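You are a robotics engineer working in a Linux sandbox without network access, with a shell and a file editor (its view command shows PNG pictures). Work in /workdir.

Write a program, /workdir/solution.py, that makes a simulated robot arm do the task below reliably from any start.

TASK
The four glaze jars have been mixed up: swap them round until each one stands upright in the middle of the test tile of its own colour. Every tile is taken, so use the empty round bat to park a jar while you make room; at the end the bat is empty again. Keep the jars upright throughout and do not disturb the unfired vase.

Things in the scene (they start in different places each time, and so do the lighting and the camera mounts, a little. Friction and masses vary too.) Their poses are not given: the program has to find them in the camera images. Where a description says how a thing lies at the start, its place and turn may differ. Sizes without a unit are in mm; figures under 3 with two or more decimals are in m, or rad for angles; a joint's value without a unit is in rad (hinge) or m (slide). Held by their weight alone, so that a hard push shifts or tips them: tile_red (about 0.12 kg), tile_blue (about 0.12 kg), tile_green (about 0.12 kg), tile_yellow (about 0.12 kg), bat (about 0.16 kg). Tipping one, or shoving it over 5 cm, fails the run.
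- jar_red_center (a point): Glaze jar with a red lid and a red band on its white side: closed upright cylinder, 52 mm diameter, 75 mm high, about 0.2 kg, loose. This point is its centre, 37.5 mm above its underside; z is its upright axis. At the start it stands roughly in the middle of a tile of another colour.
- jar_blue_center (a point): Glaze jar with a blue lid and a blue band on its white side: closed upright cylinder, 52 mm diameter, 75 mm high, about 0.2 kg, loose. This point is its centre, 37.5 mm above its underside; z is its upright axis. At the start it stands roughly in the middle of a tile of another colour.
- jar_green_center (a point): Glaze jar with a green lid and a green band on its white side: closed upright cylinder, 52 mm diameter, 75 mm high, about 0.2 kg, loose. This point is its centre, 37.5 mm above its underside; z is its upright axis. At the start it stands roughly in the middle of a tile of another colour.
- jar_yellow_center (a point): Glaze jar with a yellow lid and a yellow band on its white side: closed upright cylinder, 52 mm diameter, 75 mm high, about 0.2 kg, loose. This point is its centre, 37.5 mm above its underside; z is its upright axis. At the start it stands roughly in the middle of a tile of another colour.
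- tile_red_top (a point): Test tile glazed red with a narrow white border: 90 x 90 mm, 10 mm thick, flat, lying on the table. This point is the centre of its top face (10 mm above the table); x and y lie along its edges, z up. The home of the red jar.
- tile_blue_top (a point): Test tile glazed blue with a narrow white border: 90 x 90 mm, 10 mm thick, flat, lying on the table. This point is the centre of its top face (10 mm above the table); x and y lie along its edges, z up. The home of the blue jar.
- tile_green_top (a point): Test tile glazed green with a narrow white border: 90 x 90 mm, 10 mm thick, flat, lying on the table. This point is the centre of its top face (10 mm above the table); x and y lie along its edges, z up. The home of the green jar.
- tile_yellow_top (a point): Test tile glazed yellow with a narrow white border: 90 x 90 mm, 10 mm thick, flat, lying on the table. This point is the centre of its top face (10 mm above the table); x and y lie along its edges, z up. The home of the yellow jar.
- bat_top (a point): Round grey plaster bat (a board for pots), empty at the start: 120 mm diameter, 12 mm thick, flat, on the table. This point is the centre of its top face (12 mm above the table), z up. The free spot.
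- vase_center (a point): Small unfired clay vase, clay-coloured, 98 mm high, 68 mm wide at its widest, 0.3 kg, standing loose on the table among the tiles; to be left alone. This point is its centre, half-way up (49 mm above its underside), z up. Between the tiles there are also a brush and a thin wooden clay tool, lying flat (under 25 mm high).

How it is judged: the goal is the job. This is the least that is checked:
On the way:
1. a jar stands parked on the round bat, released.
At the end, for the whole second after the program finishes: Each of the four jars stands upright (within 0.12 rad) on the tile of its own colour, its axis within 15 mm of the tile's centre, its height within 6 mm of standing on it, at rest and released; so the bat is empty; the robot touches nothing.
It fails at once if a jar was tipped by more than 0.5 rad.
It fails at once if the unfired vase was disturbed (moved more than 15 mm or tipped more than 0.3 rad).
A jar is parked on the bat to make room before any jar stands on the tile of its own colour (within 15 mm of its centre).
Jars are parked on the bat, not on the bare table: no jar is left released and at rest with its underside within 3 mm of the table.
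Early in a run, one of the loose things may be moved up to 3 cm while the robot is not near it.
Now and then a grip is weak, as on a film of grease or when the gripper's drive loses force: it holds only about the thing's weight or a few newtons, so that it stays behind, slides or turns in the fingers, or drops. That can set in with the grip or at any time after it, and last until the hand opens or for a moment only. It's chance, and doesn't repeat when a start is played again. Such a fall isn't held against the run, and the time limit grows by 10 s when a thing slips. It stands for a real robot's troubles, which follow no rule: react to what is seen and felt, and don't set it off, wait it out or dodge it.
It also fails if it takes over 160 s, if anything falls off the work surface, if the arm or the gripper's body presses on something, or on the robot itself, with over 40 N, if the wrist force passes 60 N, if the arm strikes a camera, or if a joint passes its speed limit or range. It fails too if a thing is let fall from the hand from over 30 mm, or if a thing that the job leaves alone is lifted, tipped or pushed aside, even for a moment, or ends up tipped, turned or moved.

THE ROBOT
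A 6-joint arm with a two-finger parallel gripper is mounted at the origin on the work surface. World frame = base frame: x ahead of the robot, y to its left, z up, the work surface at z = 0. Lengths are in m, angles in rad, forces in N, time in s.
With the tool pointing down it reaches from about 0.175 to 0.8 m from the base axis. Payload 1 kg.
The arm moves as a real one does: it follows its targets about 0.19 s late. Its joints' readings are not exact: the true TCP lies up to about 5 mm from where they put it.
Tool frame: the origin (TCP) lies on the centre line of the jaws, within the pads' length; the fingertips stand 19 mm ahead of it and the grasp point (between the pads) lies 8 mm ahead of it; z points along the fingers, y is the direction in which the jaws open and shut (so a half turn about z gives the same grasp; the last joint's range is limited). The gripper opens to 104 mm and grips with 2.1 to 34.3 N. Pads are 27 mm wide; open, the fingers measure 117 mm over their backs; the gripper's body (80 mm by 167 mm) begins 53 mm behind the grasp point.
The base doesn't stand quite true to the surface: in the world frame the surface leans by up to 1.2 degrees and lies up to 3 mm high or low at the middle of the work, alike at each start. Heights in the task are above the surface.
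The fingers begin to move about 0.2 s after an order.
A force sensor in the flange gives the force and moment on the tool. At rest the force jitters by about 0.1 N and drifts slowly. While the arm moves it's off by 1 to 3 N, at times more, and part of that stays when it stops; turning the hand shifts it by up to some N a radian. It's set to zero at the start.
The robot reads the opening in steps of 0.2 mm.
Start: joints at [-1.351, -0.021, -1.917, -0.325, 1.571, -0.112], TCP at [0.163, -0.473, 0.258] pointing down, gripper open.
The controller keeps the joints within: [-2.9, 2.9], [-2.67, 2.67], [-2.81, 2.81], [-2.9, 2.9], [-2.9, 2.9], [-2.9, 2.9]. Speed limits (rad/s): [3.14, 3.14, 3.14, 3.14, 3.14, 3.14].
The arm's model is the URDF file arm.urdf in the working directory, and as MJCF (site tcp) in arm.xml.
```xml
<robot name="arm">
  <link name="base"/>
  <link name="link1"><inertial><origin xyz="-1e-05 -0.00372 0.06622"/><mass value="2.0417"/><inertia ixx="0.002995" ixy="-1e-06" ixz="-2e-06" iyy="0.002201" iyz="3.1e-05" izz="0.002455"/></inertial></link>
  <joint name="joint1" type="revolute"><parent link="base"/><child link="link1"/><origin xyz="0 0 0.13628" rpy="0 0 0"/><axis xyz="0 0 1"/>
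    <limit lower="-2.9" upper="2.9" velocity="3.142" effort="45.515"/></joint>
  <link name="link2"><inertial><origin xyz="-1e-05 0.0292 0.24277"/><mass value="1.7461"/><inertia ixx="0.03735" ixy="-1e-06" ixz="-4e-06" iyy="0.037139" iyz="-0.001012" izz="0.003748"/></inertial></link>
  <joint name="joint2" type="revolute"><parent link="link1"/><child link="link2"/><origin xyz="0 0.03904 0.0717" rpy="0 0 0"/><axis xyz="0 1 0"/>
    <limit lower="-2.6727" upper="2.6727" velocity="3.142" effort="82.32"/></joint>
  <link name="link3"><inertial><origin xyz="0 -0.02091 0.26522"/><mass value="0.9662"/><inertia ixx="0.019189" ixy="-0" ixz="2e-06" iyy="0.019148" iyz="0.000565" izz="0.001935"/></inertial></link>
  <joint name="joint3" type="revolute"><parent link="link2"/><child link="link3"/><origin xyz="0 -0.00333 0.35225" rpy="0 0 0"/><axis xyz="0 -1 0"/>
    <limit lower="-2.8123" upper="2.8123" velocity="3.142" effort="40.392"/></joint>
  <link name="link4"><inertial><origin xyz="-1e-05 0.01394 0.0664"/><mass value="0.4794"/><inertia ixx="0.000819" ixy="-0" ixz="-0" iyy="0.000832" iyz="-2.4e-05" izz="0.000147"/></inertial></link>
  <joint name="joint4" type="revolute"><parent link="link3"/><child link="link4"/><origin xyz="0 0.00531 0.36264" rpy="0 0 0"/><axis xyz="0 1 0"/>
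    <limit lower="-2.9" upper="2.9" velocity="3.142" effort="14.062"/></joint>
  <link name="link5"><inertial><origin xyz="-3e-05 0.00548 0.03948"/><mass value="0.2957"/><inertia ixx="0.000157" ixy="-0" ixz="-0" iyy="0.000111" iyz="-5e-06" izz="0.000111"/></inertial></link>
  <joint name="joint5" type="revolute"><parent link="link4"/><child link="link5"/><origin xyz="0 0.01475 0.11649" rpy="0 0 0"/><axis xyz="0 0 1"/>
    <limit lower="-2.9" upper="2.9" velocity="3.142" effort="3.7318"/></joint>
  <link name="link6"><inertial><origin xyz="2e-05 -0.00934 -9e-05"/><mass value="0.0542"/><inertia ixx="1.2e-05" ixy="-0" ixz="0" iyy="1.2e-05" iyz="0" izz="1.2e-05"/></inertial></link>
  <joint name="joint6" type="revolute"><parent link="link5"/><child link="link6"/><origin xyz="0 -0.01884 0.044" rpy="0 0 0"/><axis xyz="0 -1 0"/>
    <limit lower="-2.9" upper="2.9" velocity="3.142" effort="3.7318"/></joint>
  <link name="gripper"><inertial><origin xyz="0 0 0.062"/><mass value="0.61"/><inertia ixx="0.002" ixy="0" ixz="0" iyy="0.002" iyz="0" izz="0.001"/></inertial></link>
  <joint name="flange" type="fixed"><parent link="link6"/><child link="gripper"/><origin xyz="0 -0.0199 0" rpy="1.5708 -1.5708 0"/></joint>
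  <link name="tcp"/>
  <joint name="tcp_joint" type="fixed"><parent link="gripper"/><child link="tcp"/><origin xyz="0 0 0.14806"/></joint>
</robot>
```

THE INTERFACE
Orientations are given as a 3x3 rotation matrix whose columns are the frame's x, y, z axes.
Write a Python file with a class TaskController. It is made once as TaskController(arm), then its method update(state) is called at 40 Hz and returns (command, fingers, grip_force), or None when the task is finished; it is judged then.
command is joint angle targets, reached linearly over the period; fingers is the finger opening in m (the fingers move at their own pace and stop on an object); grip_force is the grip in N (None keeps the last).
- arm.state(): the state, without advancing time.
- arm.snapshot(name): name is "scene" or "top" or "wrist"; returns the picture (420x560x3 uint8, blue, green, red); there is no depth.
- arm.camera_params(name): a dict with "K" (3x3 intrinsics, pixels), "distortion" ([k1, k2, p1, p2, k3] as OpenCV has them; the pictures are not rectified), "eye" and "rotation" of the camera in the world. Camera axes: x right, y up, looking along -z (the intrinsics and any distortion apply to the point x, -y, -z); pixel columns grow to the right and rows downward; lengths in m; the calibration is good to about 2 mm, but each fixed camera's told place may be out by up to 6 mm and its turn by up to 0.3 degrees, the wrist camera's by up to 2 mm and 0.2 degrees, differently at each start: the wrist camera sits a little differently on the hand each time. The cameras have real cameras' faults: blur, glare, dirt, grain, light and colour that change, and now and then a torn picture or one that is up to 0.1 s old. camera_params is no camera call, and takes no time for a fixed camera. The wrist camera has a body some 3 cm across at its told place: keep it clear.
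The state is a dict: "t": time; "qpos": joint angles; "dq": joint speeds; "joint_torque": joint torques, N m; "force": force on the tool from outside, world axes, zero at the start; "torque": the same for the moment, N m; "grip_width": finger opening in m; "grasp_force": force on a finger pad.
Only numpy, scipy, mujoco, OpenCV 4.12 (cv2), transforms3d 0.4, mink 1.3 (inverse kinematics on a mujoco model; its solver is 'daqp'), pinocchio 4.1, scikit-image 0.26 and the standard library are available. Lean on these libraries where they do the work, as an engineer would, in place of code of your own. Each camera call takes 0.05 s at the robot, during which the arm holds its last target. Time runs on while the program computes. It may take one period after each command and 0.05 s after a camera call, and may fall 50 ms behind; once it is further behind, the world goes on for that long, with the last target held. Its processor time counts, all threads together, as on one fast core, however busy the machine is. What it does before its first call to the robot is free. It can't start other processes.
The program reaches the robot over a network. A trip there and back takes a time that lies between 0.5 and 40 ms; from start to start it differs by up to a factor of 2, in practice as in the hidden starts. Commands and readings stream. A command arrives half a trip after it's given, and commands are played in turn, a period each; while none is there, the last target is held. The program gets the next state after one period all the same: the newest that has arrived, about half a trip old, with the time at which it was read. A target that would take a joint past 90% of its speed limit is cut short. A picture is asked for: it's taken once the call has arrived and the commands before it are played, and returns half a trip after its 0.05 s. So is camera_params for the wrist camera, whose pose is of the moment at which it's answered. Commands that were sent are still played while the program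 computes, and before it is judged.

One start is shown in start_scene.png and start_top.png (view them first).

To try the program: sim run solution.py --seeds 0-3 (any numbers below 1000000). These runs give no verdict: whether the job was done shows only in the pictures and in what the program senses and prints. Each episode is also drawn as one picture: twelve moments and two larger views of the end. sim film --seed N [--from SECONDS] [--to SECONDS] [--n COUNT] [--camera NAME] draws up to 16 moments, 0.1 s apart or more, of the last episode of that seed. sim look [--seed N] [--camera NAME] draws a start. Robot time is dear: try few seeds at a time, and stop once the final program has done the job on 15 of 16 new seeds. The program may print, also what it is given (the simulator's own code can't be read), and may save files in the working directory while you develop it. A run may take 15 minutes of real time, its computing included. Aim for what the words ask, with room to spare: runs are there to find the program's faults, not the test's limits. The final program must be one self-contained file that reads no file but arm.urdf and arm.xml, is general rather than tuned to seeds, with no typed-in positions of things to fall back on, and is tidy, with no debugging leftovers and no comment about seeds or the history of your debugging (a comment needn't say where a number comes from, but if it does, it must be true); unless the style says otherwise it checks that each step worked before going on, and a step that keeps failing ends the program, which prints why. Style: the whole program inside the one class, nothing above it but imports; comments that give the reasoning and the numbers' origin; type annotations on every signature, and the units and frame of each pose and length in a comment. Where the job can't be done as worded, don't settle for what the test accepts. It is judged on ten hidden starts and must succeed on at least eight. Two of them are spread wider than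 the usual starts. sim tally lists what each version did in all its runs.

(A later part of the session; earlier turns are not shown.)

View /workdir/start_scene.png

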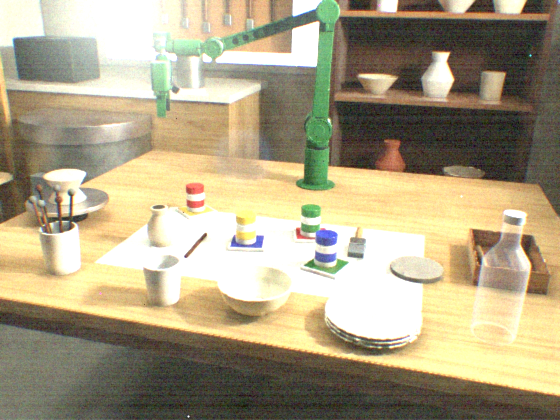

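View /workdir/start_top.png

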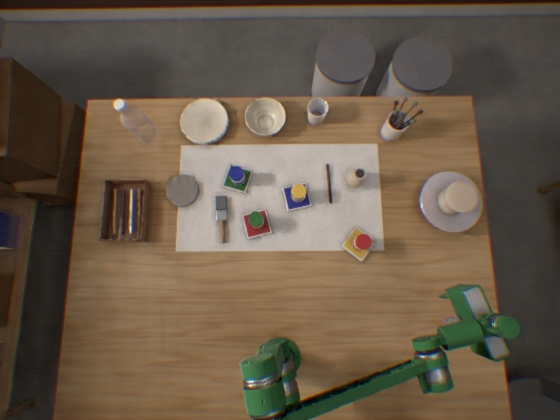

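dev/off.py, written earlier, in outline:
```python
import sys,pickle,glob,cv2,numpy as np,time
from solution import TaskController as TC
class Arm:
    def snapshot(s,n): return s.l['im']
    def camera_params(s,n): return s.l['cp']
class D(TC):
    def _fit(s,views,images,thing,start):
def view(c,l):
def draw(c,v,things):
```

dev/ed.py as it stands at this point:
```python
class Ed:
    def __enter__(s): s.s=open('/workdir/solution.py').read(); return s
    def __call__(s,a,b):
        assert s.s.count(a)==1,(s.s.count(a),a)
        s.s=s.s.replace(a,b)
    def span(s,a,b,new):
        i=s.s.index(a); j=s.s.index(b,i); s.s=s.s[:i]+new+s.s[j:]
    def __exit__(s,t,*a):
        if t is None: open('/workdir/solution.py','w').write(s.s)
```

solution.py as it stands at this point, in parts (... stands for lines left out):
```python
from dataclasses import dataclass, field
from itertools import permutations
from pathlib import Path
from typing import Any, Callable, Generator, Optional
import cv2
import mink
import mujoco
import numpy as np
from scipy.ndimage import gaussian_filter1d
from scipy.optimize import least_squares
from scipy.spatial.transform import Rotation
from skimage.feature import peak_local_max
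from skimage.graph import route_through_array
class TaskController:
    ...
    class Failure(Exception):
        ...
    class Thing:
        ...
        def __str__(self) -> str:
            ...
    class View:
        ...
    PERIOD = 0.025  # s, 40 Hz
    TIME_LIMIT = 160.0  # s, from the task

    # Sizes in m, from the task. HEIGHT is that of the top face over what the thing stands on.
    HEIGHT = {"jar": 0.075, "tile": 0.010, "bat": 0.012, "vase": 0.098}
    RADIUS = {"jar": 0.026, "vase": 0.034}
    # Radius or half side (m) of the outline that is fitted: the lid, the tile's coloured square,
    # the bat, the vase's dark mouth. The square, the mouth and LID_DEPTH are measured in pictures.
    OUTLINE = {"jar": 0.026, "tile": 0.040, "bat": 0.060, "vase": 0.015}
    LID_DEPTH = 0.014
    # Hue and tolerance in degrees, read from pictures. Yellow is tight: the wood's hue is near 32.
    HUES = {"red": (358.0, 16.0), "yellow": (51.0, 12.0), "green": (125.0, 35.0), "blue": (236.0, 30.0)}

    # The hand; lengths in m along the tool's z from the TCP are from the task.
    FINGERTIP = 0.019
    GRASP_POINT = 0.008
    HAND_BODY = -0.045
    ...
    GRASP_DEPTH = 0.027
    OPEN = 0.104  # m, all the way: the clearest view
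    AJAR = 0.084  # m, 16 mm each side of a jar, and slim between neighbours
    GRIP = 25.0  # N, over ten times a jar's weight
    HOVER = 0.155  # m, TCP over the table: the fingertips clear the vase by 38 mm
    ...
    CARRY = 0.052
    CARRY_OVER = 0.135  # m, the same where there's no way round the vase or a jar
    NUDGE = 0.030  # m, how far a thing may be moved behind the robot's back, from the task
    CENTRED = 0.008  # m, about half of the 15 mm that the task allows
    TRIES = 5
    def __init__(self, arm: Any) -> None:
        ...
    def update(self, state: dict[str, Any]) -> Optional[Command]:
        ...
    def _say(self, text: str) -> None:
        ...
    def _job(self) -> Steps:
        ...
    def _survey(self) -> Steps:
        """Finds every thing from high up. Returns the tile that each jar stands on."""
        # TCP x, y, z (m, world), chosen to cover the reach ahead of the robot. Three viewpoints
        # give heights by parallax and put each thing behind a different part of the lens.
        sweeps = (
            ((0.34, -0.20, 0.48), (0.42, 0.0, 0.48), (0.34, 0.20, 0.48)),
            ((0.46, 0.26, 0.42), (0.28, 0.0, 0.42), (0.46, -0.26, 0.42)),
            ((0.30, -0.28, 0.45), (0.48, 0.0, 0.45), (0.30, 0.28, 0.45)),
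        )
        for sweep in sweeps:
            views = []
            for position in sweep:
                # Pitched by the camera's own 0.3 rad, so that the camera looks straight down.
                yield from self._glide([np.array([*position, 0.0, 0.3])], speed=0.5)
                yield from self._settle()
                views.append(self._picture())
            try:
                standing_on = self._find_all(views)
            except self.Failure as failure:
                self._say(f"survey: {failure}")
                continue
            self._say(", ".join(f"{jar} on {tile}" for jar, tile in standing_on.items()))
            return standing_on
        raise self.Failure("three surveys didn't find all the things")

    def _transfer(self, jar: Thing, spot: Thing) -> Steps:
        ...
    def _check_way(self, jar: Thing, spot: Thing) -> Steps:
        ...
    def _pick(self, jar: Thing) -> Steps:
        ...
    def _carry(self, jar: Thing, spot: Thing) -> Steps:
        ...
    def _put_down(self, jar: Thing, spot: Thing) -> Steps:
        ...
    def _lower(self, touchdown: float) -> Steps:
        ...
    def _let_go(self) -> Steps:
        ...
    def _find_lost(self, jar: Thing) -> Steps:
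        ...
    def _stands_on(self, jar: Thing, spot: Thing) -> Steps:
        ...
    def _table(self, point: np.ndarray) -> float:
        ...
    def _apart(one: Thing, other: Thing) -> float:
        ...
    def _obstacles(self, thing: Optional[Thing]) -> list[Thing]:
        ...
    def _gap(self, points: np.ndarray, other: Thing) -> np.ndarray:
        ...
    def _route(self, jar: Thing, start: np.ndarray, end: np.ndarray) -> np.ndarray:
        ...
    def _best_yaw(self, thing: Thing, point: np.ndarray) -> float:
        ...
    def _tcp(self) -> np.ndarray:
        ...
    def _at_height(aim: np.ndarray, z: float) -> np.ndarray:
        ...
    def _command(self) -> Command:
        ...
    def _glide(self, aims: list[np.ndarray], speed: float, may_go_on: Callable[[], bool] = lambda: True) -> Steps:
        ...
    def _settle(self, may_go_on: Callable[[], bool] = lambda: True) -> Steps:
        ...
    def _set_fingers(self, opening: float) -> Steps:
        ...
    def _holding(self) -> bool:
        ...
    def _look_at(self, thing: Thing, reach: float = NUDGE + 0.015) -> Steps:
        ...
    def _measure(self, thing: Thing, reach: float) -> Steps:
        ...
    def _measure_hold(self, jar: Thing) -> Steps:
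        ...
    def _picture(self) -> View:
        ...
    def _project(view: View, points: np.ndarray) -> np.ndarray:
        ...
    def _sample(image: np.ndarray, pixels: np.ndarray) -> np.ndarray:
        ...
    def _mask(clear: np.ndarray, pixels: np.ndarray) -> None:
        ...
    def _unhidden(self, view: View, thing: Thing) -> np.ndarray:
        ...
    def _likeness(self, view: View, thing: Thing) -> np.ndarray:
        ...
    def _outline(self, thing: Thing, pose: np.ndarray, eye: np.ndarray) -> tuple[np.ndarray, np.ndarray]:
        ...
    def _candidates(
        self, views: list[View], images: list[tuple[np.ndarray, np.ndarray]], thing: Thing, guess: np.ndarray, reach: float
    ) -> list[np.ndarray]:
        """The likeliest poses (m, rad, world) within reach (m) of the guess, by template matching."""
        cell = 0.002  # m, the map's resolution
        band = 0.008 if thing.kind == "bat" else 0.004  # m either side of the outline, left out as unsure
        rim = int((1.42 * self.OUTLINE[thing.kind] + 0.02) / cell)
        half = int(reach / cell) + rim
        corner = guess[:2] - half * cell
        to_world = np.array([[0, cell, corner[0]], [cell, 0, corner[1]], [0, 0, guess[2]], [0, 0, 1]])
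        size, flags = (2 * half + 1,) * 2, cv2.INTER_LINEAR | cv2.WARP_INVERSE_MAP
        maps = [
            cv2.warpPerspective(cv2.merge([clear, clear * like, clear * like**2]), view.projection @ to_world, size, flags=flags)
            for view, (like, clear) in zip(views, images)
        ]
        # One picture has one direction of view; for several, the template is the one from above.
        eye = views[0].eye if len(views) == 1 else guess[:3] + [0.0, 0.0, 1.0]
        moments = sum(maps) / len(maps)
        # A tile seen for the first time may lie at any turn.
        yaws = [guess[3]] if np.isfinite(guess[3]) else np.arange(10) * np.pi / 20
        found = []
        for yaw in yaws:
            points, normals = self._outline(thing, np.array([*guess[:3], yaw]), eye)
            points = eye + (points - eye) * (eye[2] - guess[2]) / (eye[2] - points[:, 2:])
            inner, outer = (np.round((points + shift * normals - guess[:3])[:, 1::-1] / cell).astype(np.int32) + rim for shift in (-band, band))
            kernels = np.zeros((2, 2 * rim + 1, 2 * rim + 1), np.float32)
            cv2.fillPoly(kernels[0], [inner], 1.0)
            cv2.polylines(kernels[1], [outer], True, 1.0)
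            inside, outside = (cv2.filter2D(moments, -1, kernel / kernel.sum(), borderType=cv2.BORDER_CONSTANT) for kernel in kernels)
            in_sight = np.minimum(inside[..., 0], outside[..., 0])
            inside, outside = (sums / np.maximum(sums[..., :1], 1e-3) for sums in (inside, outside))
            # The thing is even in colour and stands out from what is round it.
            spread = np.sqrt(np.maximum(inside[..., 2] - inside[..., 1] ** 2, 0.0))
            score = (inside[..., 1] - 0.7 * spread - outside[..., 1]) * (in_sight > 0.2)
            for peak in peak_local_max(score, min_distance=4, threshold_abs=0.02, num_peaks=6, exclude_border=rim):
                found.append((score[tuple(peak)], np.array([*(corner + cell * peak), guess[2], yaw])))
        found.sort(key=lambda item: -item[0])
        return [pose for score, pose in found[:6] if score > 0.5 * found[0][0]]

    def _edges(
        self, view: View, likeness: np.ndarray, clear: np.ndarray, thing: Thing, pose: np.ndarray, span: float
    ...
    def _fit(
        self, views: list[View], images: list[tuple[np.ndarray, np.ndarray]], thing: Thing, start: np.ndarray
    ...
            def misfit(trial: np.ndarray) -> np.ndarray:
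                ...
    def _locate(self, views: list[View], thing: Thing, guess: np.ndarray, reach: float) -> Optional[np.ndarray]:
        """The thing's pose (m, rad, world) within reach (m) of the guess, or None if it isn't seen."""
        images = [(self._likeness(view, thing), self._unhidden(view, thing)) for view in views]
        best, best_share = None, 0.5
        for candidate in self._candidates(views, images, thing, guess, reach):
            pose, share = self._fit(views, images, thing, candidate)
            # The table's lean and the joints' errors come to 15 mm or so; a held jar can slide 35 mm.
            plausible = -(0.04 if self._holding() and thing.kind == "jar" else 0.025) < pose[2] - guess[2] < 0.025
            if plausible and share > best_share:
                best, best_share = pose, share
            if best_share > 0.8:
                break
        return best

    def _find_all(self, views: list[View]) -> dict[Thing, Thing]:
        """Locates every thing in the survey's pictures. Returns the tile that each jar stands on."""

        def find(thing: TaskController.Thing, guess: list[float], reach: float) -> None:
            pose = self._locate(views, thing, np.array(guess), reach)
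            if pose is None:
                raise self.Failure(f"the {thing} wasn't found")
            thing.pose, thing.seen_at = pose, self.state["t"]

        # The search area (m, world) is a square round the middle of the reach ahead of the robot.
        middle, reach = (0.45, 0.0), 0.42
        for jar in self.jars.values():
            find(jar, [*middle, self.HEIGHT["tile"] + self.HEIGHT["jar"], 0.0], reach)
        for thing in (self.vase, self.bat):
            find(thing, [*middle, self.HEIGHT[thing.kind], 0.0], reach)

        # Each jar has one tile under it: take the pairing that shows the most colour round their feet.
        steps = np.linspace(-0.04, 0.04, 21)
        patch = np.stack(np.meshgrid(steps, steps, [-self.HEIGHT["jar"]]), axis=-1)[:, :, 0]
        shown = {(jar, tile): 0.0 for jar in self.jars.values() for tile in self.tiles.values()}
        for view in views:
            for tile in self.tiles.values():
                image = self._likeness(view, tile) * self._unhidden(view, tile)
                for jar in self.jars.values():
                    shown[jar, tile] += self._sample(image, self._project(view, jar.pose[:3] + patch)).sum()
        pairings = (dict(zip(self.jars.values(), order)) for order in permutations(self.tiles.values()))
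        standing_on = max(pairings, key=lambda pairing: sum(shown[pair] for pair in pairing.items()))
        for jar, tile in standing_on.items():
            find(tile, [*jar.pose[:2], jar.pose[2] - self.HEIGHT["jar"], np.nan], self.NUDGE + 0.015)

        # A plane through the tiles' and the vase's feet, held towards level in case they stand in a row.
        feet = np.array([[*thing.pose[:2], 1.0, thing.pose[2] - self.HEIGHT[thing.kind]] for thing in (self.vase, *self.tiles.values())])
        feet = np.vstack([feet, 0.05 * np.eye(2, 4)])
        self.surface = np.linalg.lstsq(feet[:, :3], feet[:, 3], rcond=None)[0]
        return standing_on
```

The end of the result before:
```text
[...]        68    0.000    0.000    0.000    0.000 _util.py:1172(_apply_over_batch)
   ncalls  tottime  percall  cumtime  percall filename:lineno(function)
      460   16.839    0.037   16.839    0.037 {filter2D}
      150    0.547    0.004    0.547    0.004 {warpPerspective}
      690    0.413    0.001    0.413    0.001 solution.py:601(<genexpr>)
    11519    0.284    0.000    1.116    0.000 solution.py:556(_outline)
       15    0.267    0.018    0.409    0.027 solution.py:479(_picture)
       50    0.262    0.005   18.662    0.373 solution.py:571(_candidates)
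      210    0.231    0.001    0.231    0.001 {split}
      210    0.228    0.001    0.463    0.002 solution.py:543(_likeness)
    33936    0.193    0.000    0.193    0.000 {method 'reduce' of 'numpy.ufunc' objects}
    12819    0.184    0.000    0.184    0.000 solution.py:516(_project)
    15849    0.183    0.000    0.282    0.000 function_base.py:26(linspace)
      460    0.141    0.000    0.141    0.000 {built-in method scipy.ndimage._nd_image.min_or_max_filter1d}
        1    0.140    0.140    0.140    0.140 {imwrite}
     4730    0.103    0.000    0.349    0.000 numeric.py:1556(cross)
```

```bash
cd /workdir; cat > dev/t.py <<'E'
from off import *
from scipy.signal import fftconvolve
cv2.setNumThreads(1)
for n,k in ((480,57),(120,77)):
    a=np.random.rand(n,n,3).astype('f4');K=np.random.rand(k,k).astype('f4')
    for f in (lambda:cv2.filter2D(a,-1,K),lambda:[cv2.filter2D(x,-1,K) for x in cv2.split(a)],lambda:fftconvolve(a,K[...,None],'same',axes=(0,1))):
        f();t=time.time();f();print(n,time.time()-t)
rows=[]
for f in sorted(glob.glob('data/s_*.pkl'))[1:]:
    log,tr=pickle.load(open(f,'rb')); c=D(Arm())
    vs=[view(c,l) for l in log if l['name']=='wrist']
    rows.append(np.hstack([c._likeness(v,c.bat)[:280]*280 for v in vs]))
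cv2.imwrite('pics/a.png',np.vstack(rows))
E
python3 dev/t.py
```

View /workdir/pics/a.png

```text
480 0.13259100914001465
480 0.13361263275146484
480 0.02205681800842285
120 0.019086122512817383
120 0.024226903915405273
120 0.002220630645751953
[ WARN:0@2.748] global loadsave.cpp:1063 imwrite_ Unsupported depth image for selected encoder is fallbacked to CV_8U.
```

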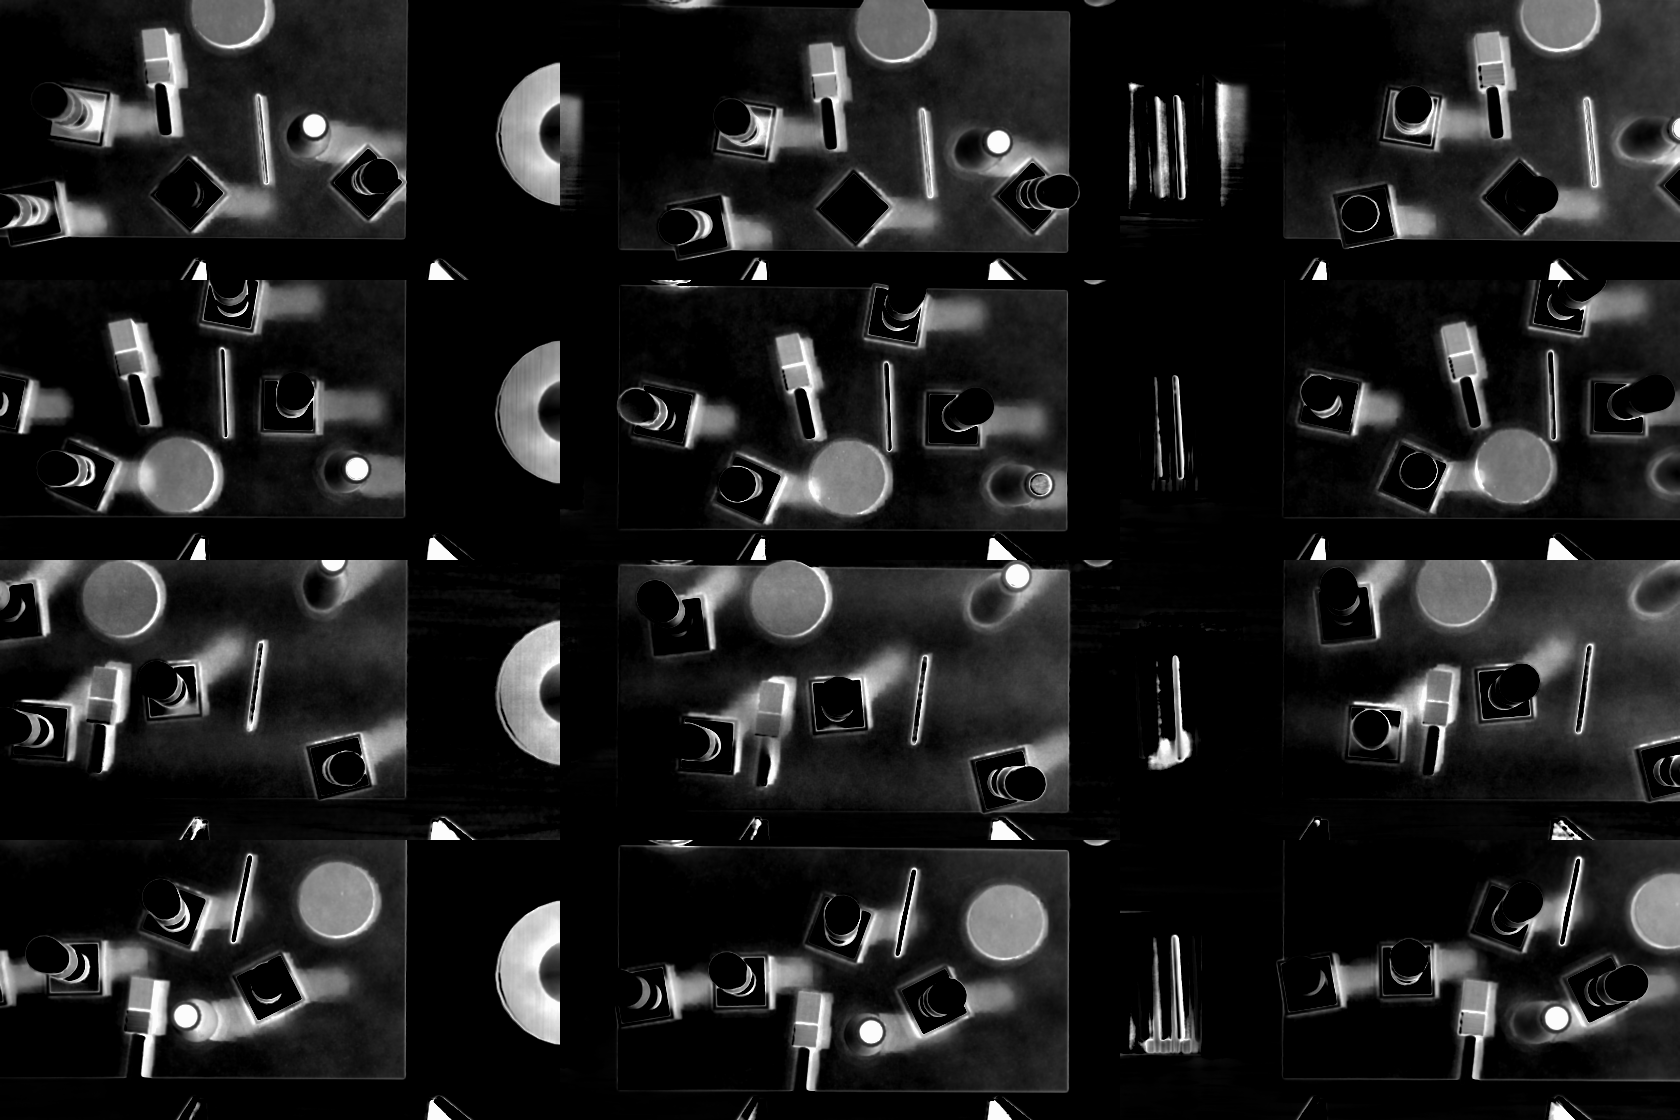

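```bash
cd /workdir/dev; python3 - <<'E'
from ed import Ed
with Ed() as r:
    r("from scipy.spatial","from scipy.signal import fftconvolve\nfrom scipy.spatial")
    r("(cv2.filter2D(moments, -1, kernel / kernel.sum(), borderType=cv2.BORDER_CONSTANT) for kernel in kernels)",
      "(fftconvolve(moments, kernel[::-1, ::-1, None] / kernel.sum(), \"same\", axes=(0, 1)) for kernel in kernels)")
    r("band = 0.008 if thing.kind == \"bat\" else 0.004 ","band = 0.004 ")
    r("""from what is round it.
""","""from what is round it. Round the bat lies
            # its shadow, as grey as itself, so there the surroundings count for little.
""")
    r("""            score = (inside[..., 1] - 0.7 * spread - outside[..., 1]) * (in_sight > 0.2)""",
"""            surroundings = outside[..., 1] * (0.25 if thing.kind == "bat" else 1.0)
            score = (inside[..., 1] - 0.7 * spread - surroundings) * (in_sight > 0.2)""")
    r("np.clip(darkness, 0.0, 0.9)","np.clip(darkness, 0.0, 0.7)")
    r("""        fall = np.maximum(-slope(likeness), 0.0)
""","""        # The bat's rim is a step up or down, as it borders on the sheet or on its own shadow.
        fall = np.abs(slope(likeness)) if thing.kind == "bat" else np.maximum(-slope(likeness), 0.0)
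""")
    r("""        # An edge may be off by a pixel plus 1 mm, or plus 2.5 mm where the bat's shadow blurs its rim.
        tolerance = 1.0 + length / span * (0.0025 if thing.kind == "bat" else 0.001)""","""        # An edge may be off by a pixel plus 1 mm, or plus 2 mm where the bat's side blurs its rim.
        tolerance = 1.0 + length / span * (0.002 if thing.kind == "bat" else 0.001)""")
E
cd ..; python3 dev/off.py | grep -E "bat|FAIL|\{'"
cat > dev/t.py <<'E'
from off import *
# single-view fits against multi-view fits on the nearer pictures
rows=[]
for f in sorted(glob.glob('data/p_*.pkl')):
    log,tr=pickle.load(open(f,'rb')); c=D(Arm()); c.verbose=False
    vs=[view(c,l) for l in log if l['name']=='wrist'][1:]
    for t in [*c.jars.values(),c.vase,c.bat,*c.tiles.values()]:
        print(t)
        for v in vs:
            z={'jar':.085,'tile':.01,'bat':.012,'vase':.098}[t.kind]
            p=c._locate([v,v],t,np.array([.5,0,z,np.nan if t.kind=='tile' else 0]),.35)
            if p is not None:
                p=c._locate([v],t,p,.04)
                if p is None: continue
                im=[(c._likeness(v,t),c._unhidden(v,t))]
                print('    ',p,c._fit([v],im,t,p)[1]); t.pose=p
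    rows.append(np.hstack([draw(c,v,allthings(c)) for v in vs]))
cv2.imwrite('pics/a.png',np.vstack(rows))
E
python3 dev/t.py
```

```text
    bat [ 0.52  -0.04   0.012  0.   ] [ 0.5224 -0.0414  0.0023  0.    ] 0.59
    bat [ 0.522 -0.026  0.012  0.   ] [ 0.5232 -0.0262  0.0132 -0.    ] 0.86
{'red jar': 'green tile', 'yellow jar': 'blue tile', 'green jar': 'red tile', 'blue jar': 'yellow tile'} [-0.0083  0.0151  0.0063] 0.04406094551086426 1.4572832584381104
    bat [ 0.71  -0.088  0.012  0.   ] [ 0.7167 -0.0885  0.0043  0.    ] 0.63
    bat [ 0.736 -0.074  0.012  0.   ] [ 0.7197 -0.0761  0.0095 -0.    ] 0.94
{'red jar': 'green tile', 'yellow jar': 'red tile', 'green jar': 'blue tile', 'blue jar': 'yellow tile'} [ 0.0133  0.0143 -0.0065] 0.04510807991027832 1.3426659107208252
    bat [ 0.432 -0.014  0.012  0.   ] [ 0.4357 -0.0148  0.0092  0.    ] 0.56
    bat [0.432 0.004 0.012 0.   ] [ 0.4362 -0.0008  0.0242  0.    ] 0.65
    bat [ 0.724 -0.162  0.012  0.   ] [ 0.7335 -0.157   0.006  -0.    ] 0.43
{'red jar': 'green tile', 'yellow jar': 'blue tile', 'green jar': 'red tile', 'blue jar': 'yellow tile'} [-0.006   0.0189  0.0033] 0.044510841369628906 1.404707670211792
    bat [0.692 0.08  0.012 0.   ] [ 0.6898  0.0922  0.0134 -0.    ] 0.74
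    bat [0.688 0.096 0.012 0.   ] [ 0.6895  0.0925  0.0141 -0.    ] 0.77
    bat [0.722 0.086 0.012 0.   ] [ 0.6962  0.0904  0.015  -0.    ] 0.5
    bat [0.748 0.214 0.012 0.   ] [0.747  0.2203 0.0147 0.    ] 0.43
    bat [0.764 0.2   0.012 0.   ] [ 0.7625  0.1982  0.0145 -0.    ] 0.3
    bat [0.516 0.132 0.012 0.   ] [0.518  0.1411 0.0067 0.    ] 0.39
{'red jar': 'yellow tile', 'yellow jar': 'blue tile', 'green jar': 'red tile', 'blue jar': 'green tile'} [0.0006 0.0127 0.0028] 0.0858609676361084 1.633432388305664
    bat [ 0.63  -0.262  0.012  0.   ] [ 0.6203 -0.2513  0.0199 -0.    ] 0.61
    bat [ 0.624 -0.25   0.012  0.   ] [ 0.6218 -0.2528  0.0147 -0.    ] 0.64
{'red jar': 'green tile', 'yellow jar': 'red tile', 'green jar': 'blue tile', 'blue jar': 'yellow tile'} [ 0.0082  0.0138 -0.0033] 0.07802295684814453 1.475238561630249
red jar
     [ 0.3674 -0.2622  0.0808  0.    ] 0.921875
     [ 0.3672 -0.2594  0.0827 -0.    ] 1.0
yellow jar
green jar
     [ 0.5871 -0.3033  0.0828 -0.    ] 0.71875
blue jar
     [ 0.4004  0.1864  0.0859 -0.    ] 0.953125
     [0.3974 0.1864 0.0813 0.    ] 1.0
vase
     [ 0.4825  0.0829  0.1141 -0.    ] 1.0
     [0.4809 0.0932 0.1134 0.    ] 1.0
bat
     [0.4947 0.0943 0.0306 0.    ] 0.6129032258064516
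     [ 0.5711  0.2761  0.0062 -0.    ] 0.78125
     [0.5703 0.2773 0.0049 0.    ] 1.0
red tile
     [ 0.5813 -0.3025  0.0027  0.3067] 1.0
yellow tile
     [ 0.371  -0.2626  0.0071  0.1475] 1.0
     [ 0.3688 -0.2643  0.0056  0.1494] 1.0
     [0.6248 0.0775 0.01   0.9493] 0.5078125
green tile
     [0.4022 0.1921 0.0105 1.3553] 1.0
     [0.4006 0.1906 0.0103 1.3587] 1.0
blue tile
     [0.5946 0.1043 0.0106 1.4359] 1.0
     [ 0.5933  0.1031  0.0074 -0.1345] 0.8333333333333334
red jar
     [ 0.6003 -0.315   0.0842  0.    ] 0.546875
yellow jar
green jar
     [0.5811 0.0954 0.0852 0.    ] 0.9459459459459459
blue jar
     [ 0.4604 -0.2865  0.0786  0.    ] 1.0
vase
     [ 0.3721  0.035   0.0754 -0.    ] 0.515625
     [ 0.5607  0.0616  0.099  -0.    ] 0.5945945945945946
     [ 0.4318  0.2962  0.0832 -0.    ] 0.5625
bat
     [ 0.4935 -0.0284  0.0108  0.    ] 0.96875
     [ 0.4943 -0.0441  0.0147 -0.    ] 0.953125
     [ 0.4924 -0.0402  0.0141  0.    ] 1.0
red tile
yellow tile
green tile
     [ 0.4535 -0.2852  0.005   1.0764] 1.0
     [ 0.4515 -0.2873  0.0037  1.0765] 1.0
blue tile
     [0.5851 0.0944 0.0087 0.2182] 1.0
     [0.5836 0.0919 0.0049 0.2232] 1.0
```

```bash
cd /workdir; cat > dev/t.py <<'E'
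from off import *
tiles=[]
def show(c,v,t,p):
    like,clear=c._likeness(v,t),c._unhidden(v,t)
    e,_,_,ok=c._edges(v,like,clear,t,p,0.008)
    cx,cy=c._project(v,p[:3]); r=np.ptp(c._project(v,c._outline(t,p,v.eye)[0]),axis=0).max()*.7; k=210/r
    M=np.array([[k,0,210-k*cx],[0,k,210-k*cy]]); im=cv2.warpAffine(np.clip(v.image*230/v.white,0,255).astype('u1'),M,(420,420),flags=cv2.INTER_CUBIC)
    for q in c._project(v,c._outline(t,p,v.eye)[0]): cv2.circle(im,tuple((M@[*q,1]).astype(int)),1,(255,255,0),-1)
    for q in e[ok]: cv2.circle(im,tuple((M@[*q,1]).astype(int)),2,(0,0,255),-1)
    return im
if __name__=='__main__':
  for f in sorted(glob.glob('data/s_*.pkl')):
    log,tr=pickle.load(open(f,'rb')); c=D(Arm()); c.verbose=False
    vs=[view(c,l) for l in log if l['name']=='wrist']; c._find_all(vs)
    tiles.append(np.vstack([show(c,v,c.bat,c.bat.pose) for v in vs]))
  cv2.imwrite('pics/a.png',np.hstack(tiles))
E
python3 dev/t.py
```

View /workdir/pics/a.png

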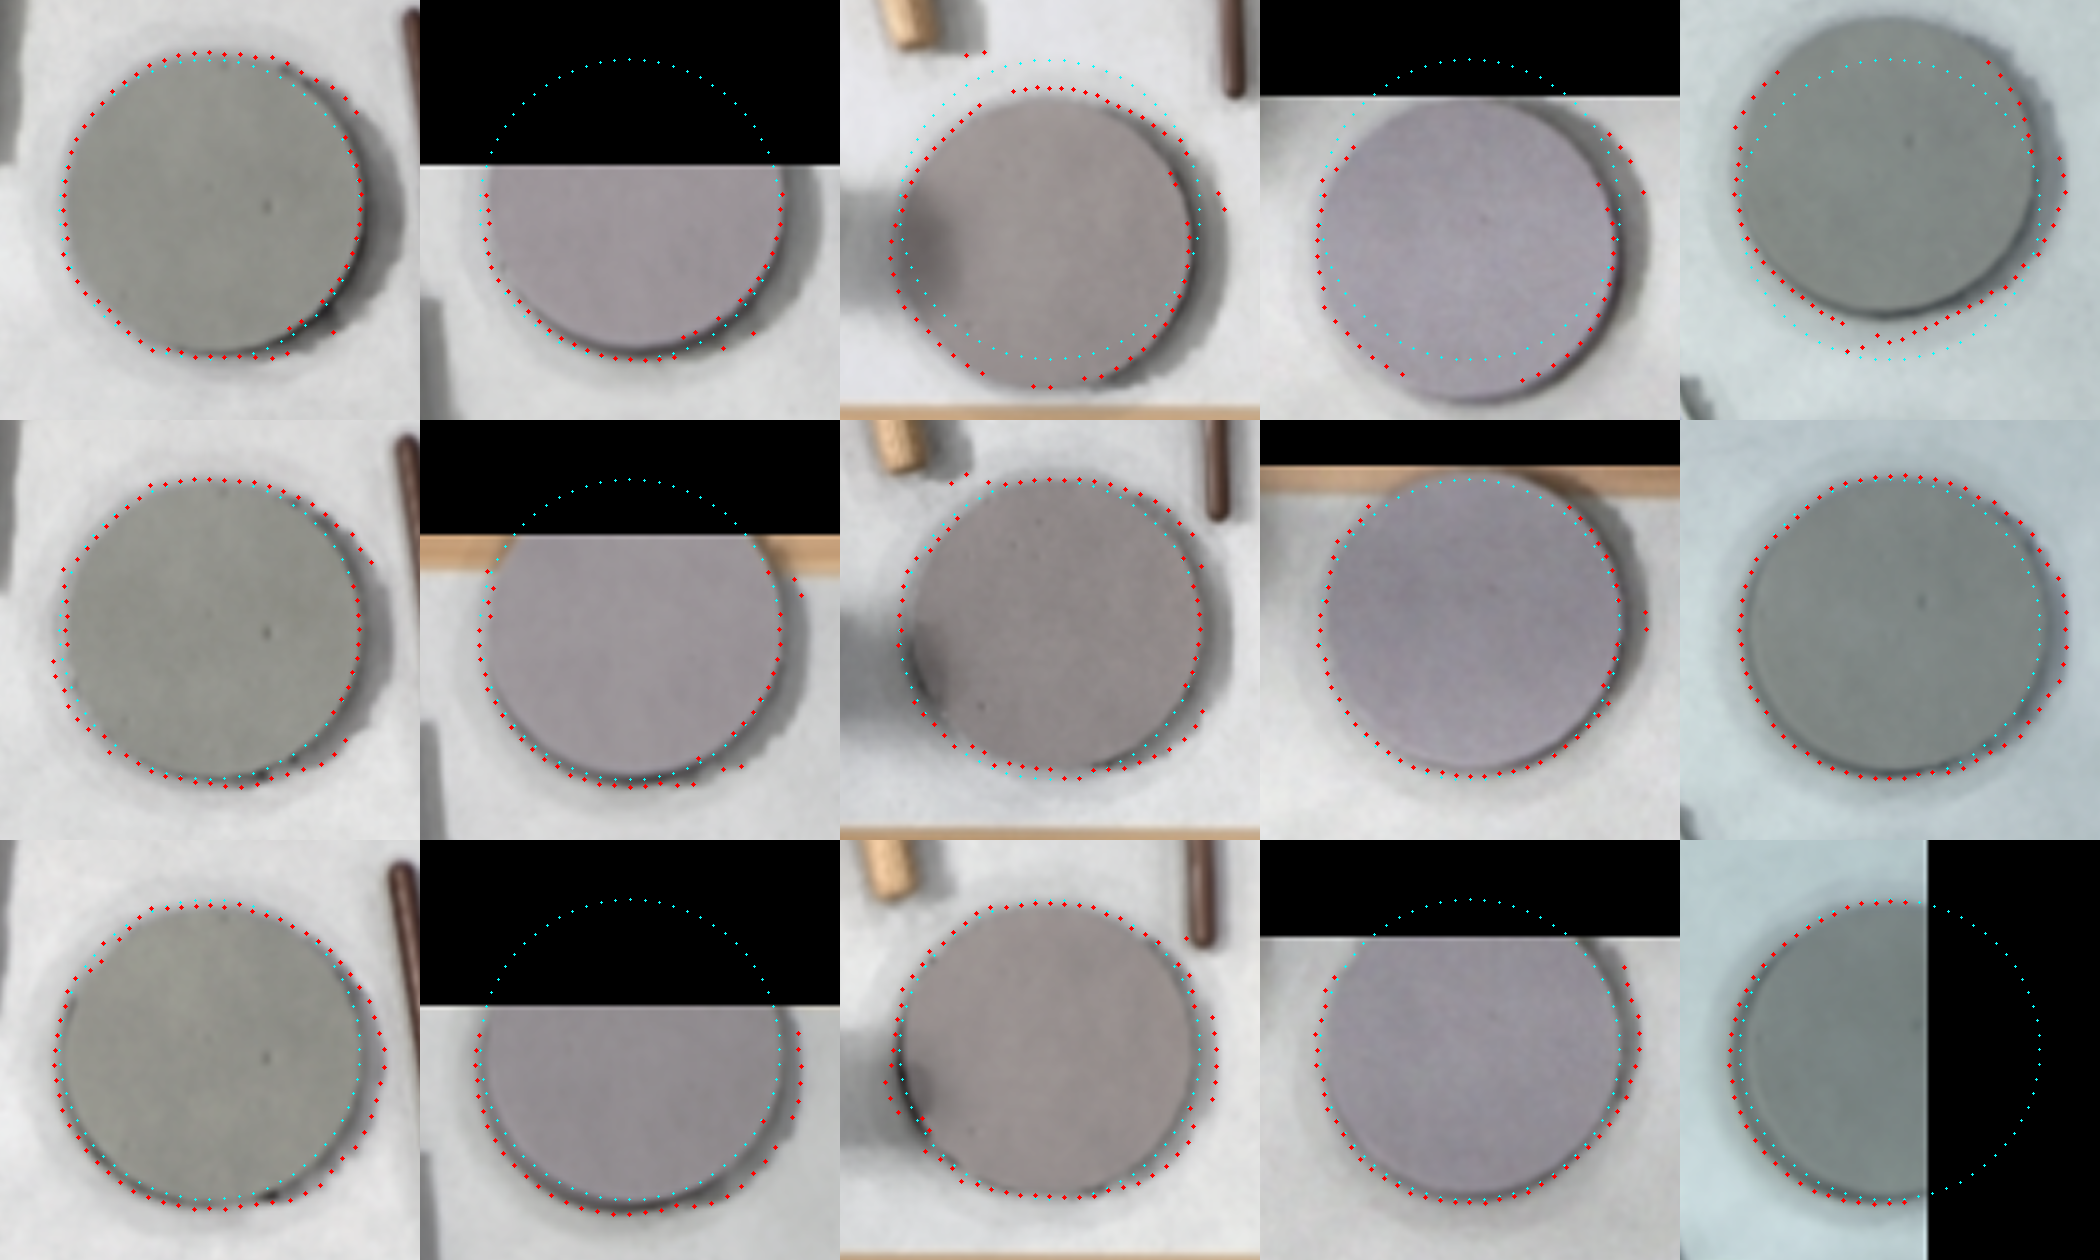

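```bash
cd /workdir/dev; python3 - <<'E'
from ed import Ed
with Ed() as r:
    r('"vase": 0.015}','"vase": 0.016}')
    r.span("            ((0.34, -0.20, 0.48)","        )\n        for sweep",'''            ((0.36, -0.20, 0.48), (0.48, 0.0, 0.48), (0.36, 0.20, 0.48)),
            ((0.52, 0.24, 0.44), (0.32, 0.0, 0.44), (0.52, -0.24, 0.44)),
            ((0.32, -0.28, 0.45), (0.54, 0.0, 0.45), (0.32, 0.28, 0.45)),
''')
    r("best, best_share = None, 0.5","best, best_share = None, 0.6")
    r("""            if plausible and share > best_share:""","""            in_reach = np.linalg.norm(pose[:2]) < 0.85
            if plausible and in_reach and share > best_share:""")
    r.span("            pose = self._locate(views, thing, np.array(guess), reach)","        # The search area",'''            # A thing that was nudged during the survey fits only the pictures taken since.
            for first in range(len(views)):
                pose = self._locate(views[first:], thing, np.array(guess), reach)
                if pose is not None:
                    thing.pose = pose
                    return
            raise self.Failure(f"the {thing} wasn't found")

''')
    r("middle, reach = (0.45, 0.0), 0.42","middle, reach = (0.5, 0.0), 0.42")
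    r("""        # One picture has one direction of view; for several, the template is the one from above.
        eye = views[0].eye if len(views) == 1 else""","""        # The direction of view shapes a lid's outline; where it varies, take the one from above.
        eye = views[0].eye if len(views) == 1 and reach < 0.2 else""")
E
cat > wrap.txt <<'E'

import pickle, os
Base=TaskController
class TaskController(Base):
    def __init__(s,arm):
        class A:
            def snapshot(_,n): s.cur=dict(im=arm.snapshot(n),st=s.state,loc=[]); s.log.append(s.cur); return s.cur['im']
            def camera_params(_,n): s.cur['cp']=arm.camera_params(n); return s.cur['cp']
        s.log=[]; s.tr=[]; s.said=[]; s.shares=[]
        super().__init__(A())
    def _say(s,t): s.said.append((s.state['t'],t)); super()._say(t)
    def _fit(s,*a):
        r=super()._fit(*a); s.shares.append(round(r[1],2)); return r
    def _locate(s,views,thing,guess,reach):
        s.shares=[]; p=super()._locate(views,thing,guess,reach)
        s.cur['loc'].append((str(thing),guess.copy(),reach,None if p is None else p.copy(),s.shares,{str(t):t.pose.copy() for t in [*s.jars.values(),*s.tiles.values(),s.bat,s.vase]})); return p
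    def update(s,st):
        r=super().update(st); s.tr.append((st,s.aim.copy(),s._tcp()[:3,3],s.fingers))
        if r is None:
            n='data/r_%s.pkl'%os.urandom(3).hex(); pickle.dump((s.log,s.tr,s.said),open(n,'wb')); print(n,s.surface)
        return r
E
cd ..; cat > dev/t2.py <<'E'
from off import *
c=TC(None); q=np.array([-1.351,-0.021,-1.917,-0.325,1.571,-0.112]); c.state=dict(qpos=q); c.solver.update(q); T=c._tcp(); c.aim=np.array([*T[:3,3],-1.239,0])
for a in ([.36,-.2,.48,0,.3],[.48,0,.48,0,.3],[.52,.24,.44,0,.3],[.54,0,.45,0,.3],[.74,.33,.26,.4,0],[.74,.33,.06,2.0,0],[.74,.33,.06,-1.2,0],[.3,-.3,.155,-2.4,0],[.24,0,.1,1.6,0],[.82,0,.155,0,0]):
    t=time.time(); qs=np.array([r[0] for r in c._glide([np.array(a)],.5)]); c.state['qpos']=qs[-1]
    print(a,len(qs)/40,abs(np.diff(qs,axis=0)).max()*40,qs[-1],np.linalg.norm(c._tcp()[:3,3]-a[:3]).round(5),(time.time()-t)/len(qs))
E
python3 dev/t2.py
```

```text
[0.36, -0.2, 0.48, 0, 0.3] 1.675 0.7072594399119869 [-0.7343 -0.4285 -1.7366  0.0369  1.7701 -0.7116] 0.0 0.0007042849241797604
[0.48, 0, 0.48, 0, 0.3] 1.175 1.2092043199927094 [-0.1317 -0.2569 -1.6538 -0.1237  1.6096 -0.1259] 0.0 0.0006485543352492312
[0.52, 0.24, 0.44, 0, 0.3] 1.2 0.9672948841138207 [ 0.3698  0.01   -1.5228 -0.2428  1.4638  0.3547] 0.0 0.0006423940261205038
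[0.54, 0, 0.45, 0, 0.3] 1.2 0.9328800008827765 [-0.1153 -0.096  -1.6041 -0.2355  1.6048 -0.1102] 0.0 0.0006491144498189291
[0.74, 0.33, 0.26, 0.4, 0] 1.575 1.635628323159759 [ 0.3506  0.9515 -0.5245  0.0948  1.5708 -0.0494] 0.0 0.0006603702666267516
[0.74, 0.33, 0.06, 2.0, 0] 1.95 1.2800002082065554 [ 0.3506  1.0715 -0.8655 -0.3662  1.5708 -1.6494] 0.0 0.0006947609094473032
[0.74, 0.33, 0.06, -1.2, 0] 3.175 1.2929295034094856 [ 0.3506  1.0715 -0.8655 -0.3662  1.5708  1.5506] 0.0 0.000671270325427919
[0.3, -0.3, 0.155, -2.4, 0] 2.25 1.6899979130856657 [-0.9172 -0.0863 -2.299  -0.6419  1.5708  1.4828] 0.0 0.0006895568635728624
[0.24, 0, 0.1, 1.6, 0] 3.8 1.170497744207566 [-0.2288 -0.7403 -2.8123 -0.4849  1.5688 -1.8288] 0.0061 0.0006746916394484671
[0.82, 0, 0.155, 0, 0] 1.95 2.033032397217367 [-0.0681  1.0128 -0.7038 -0.1458  1.5708 -0.0681] 0.0 0.0006576898770454603
```

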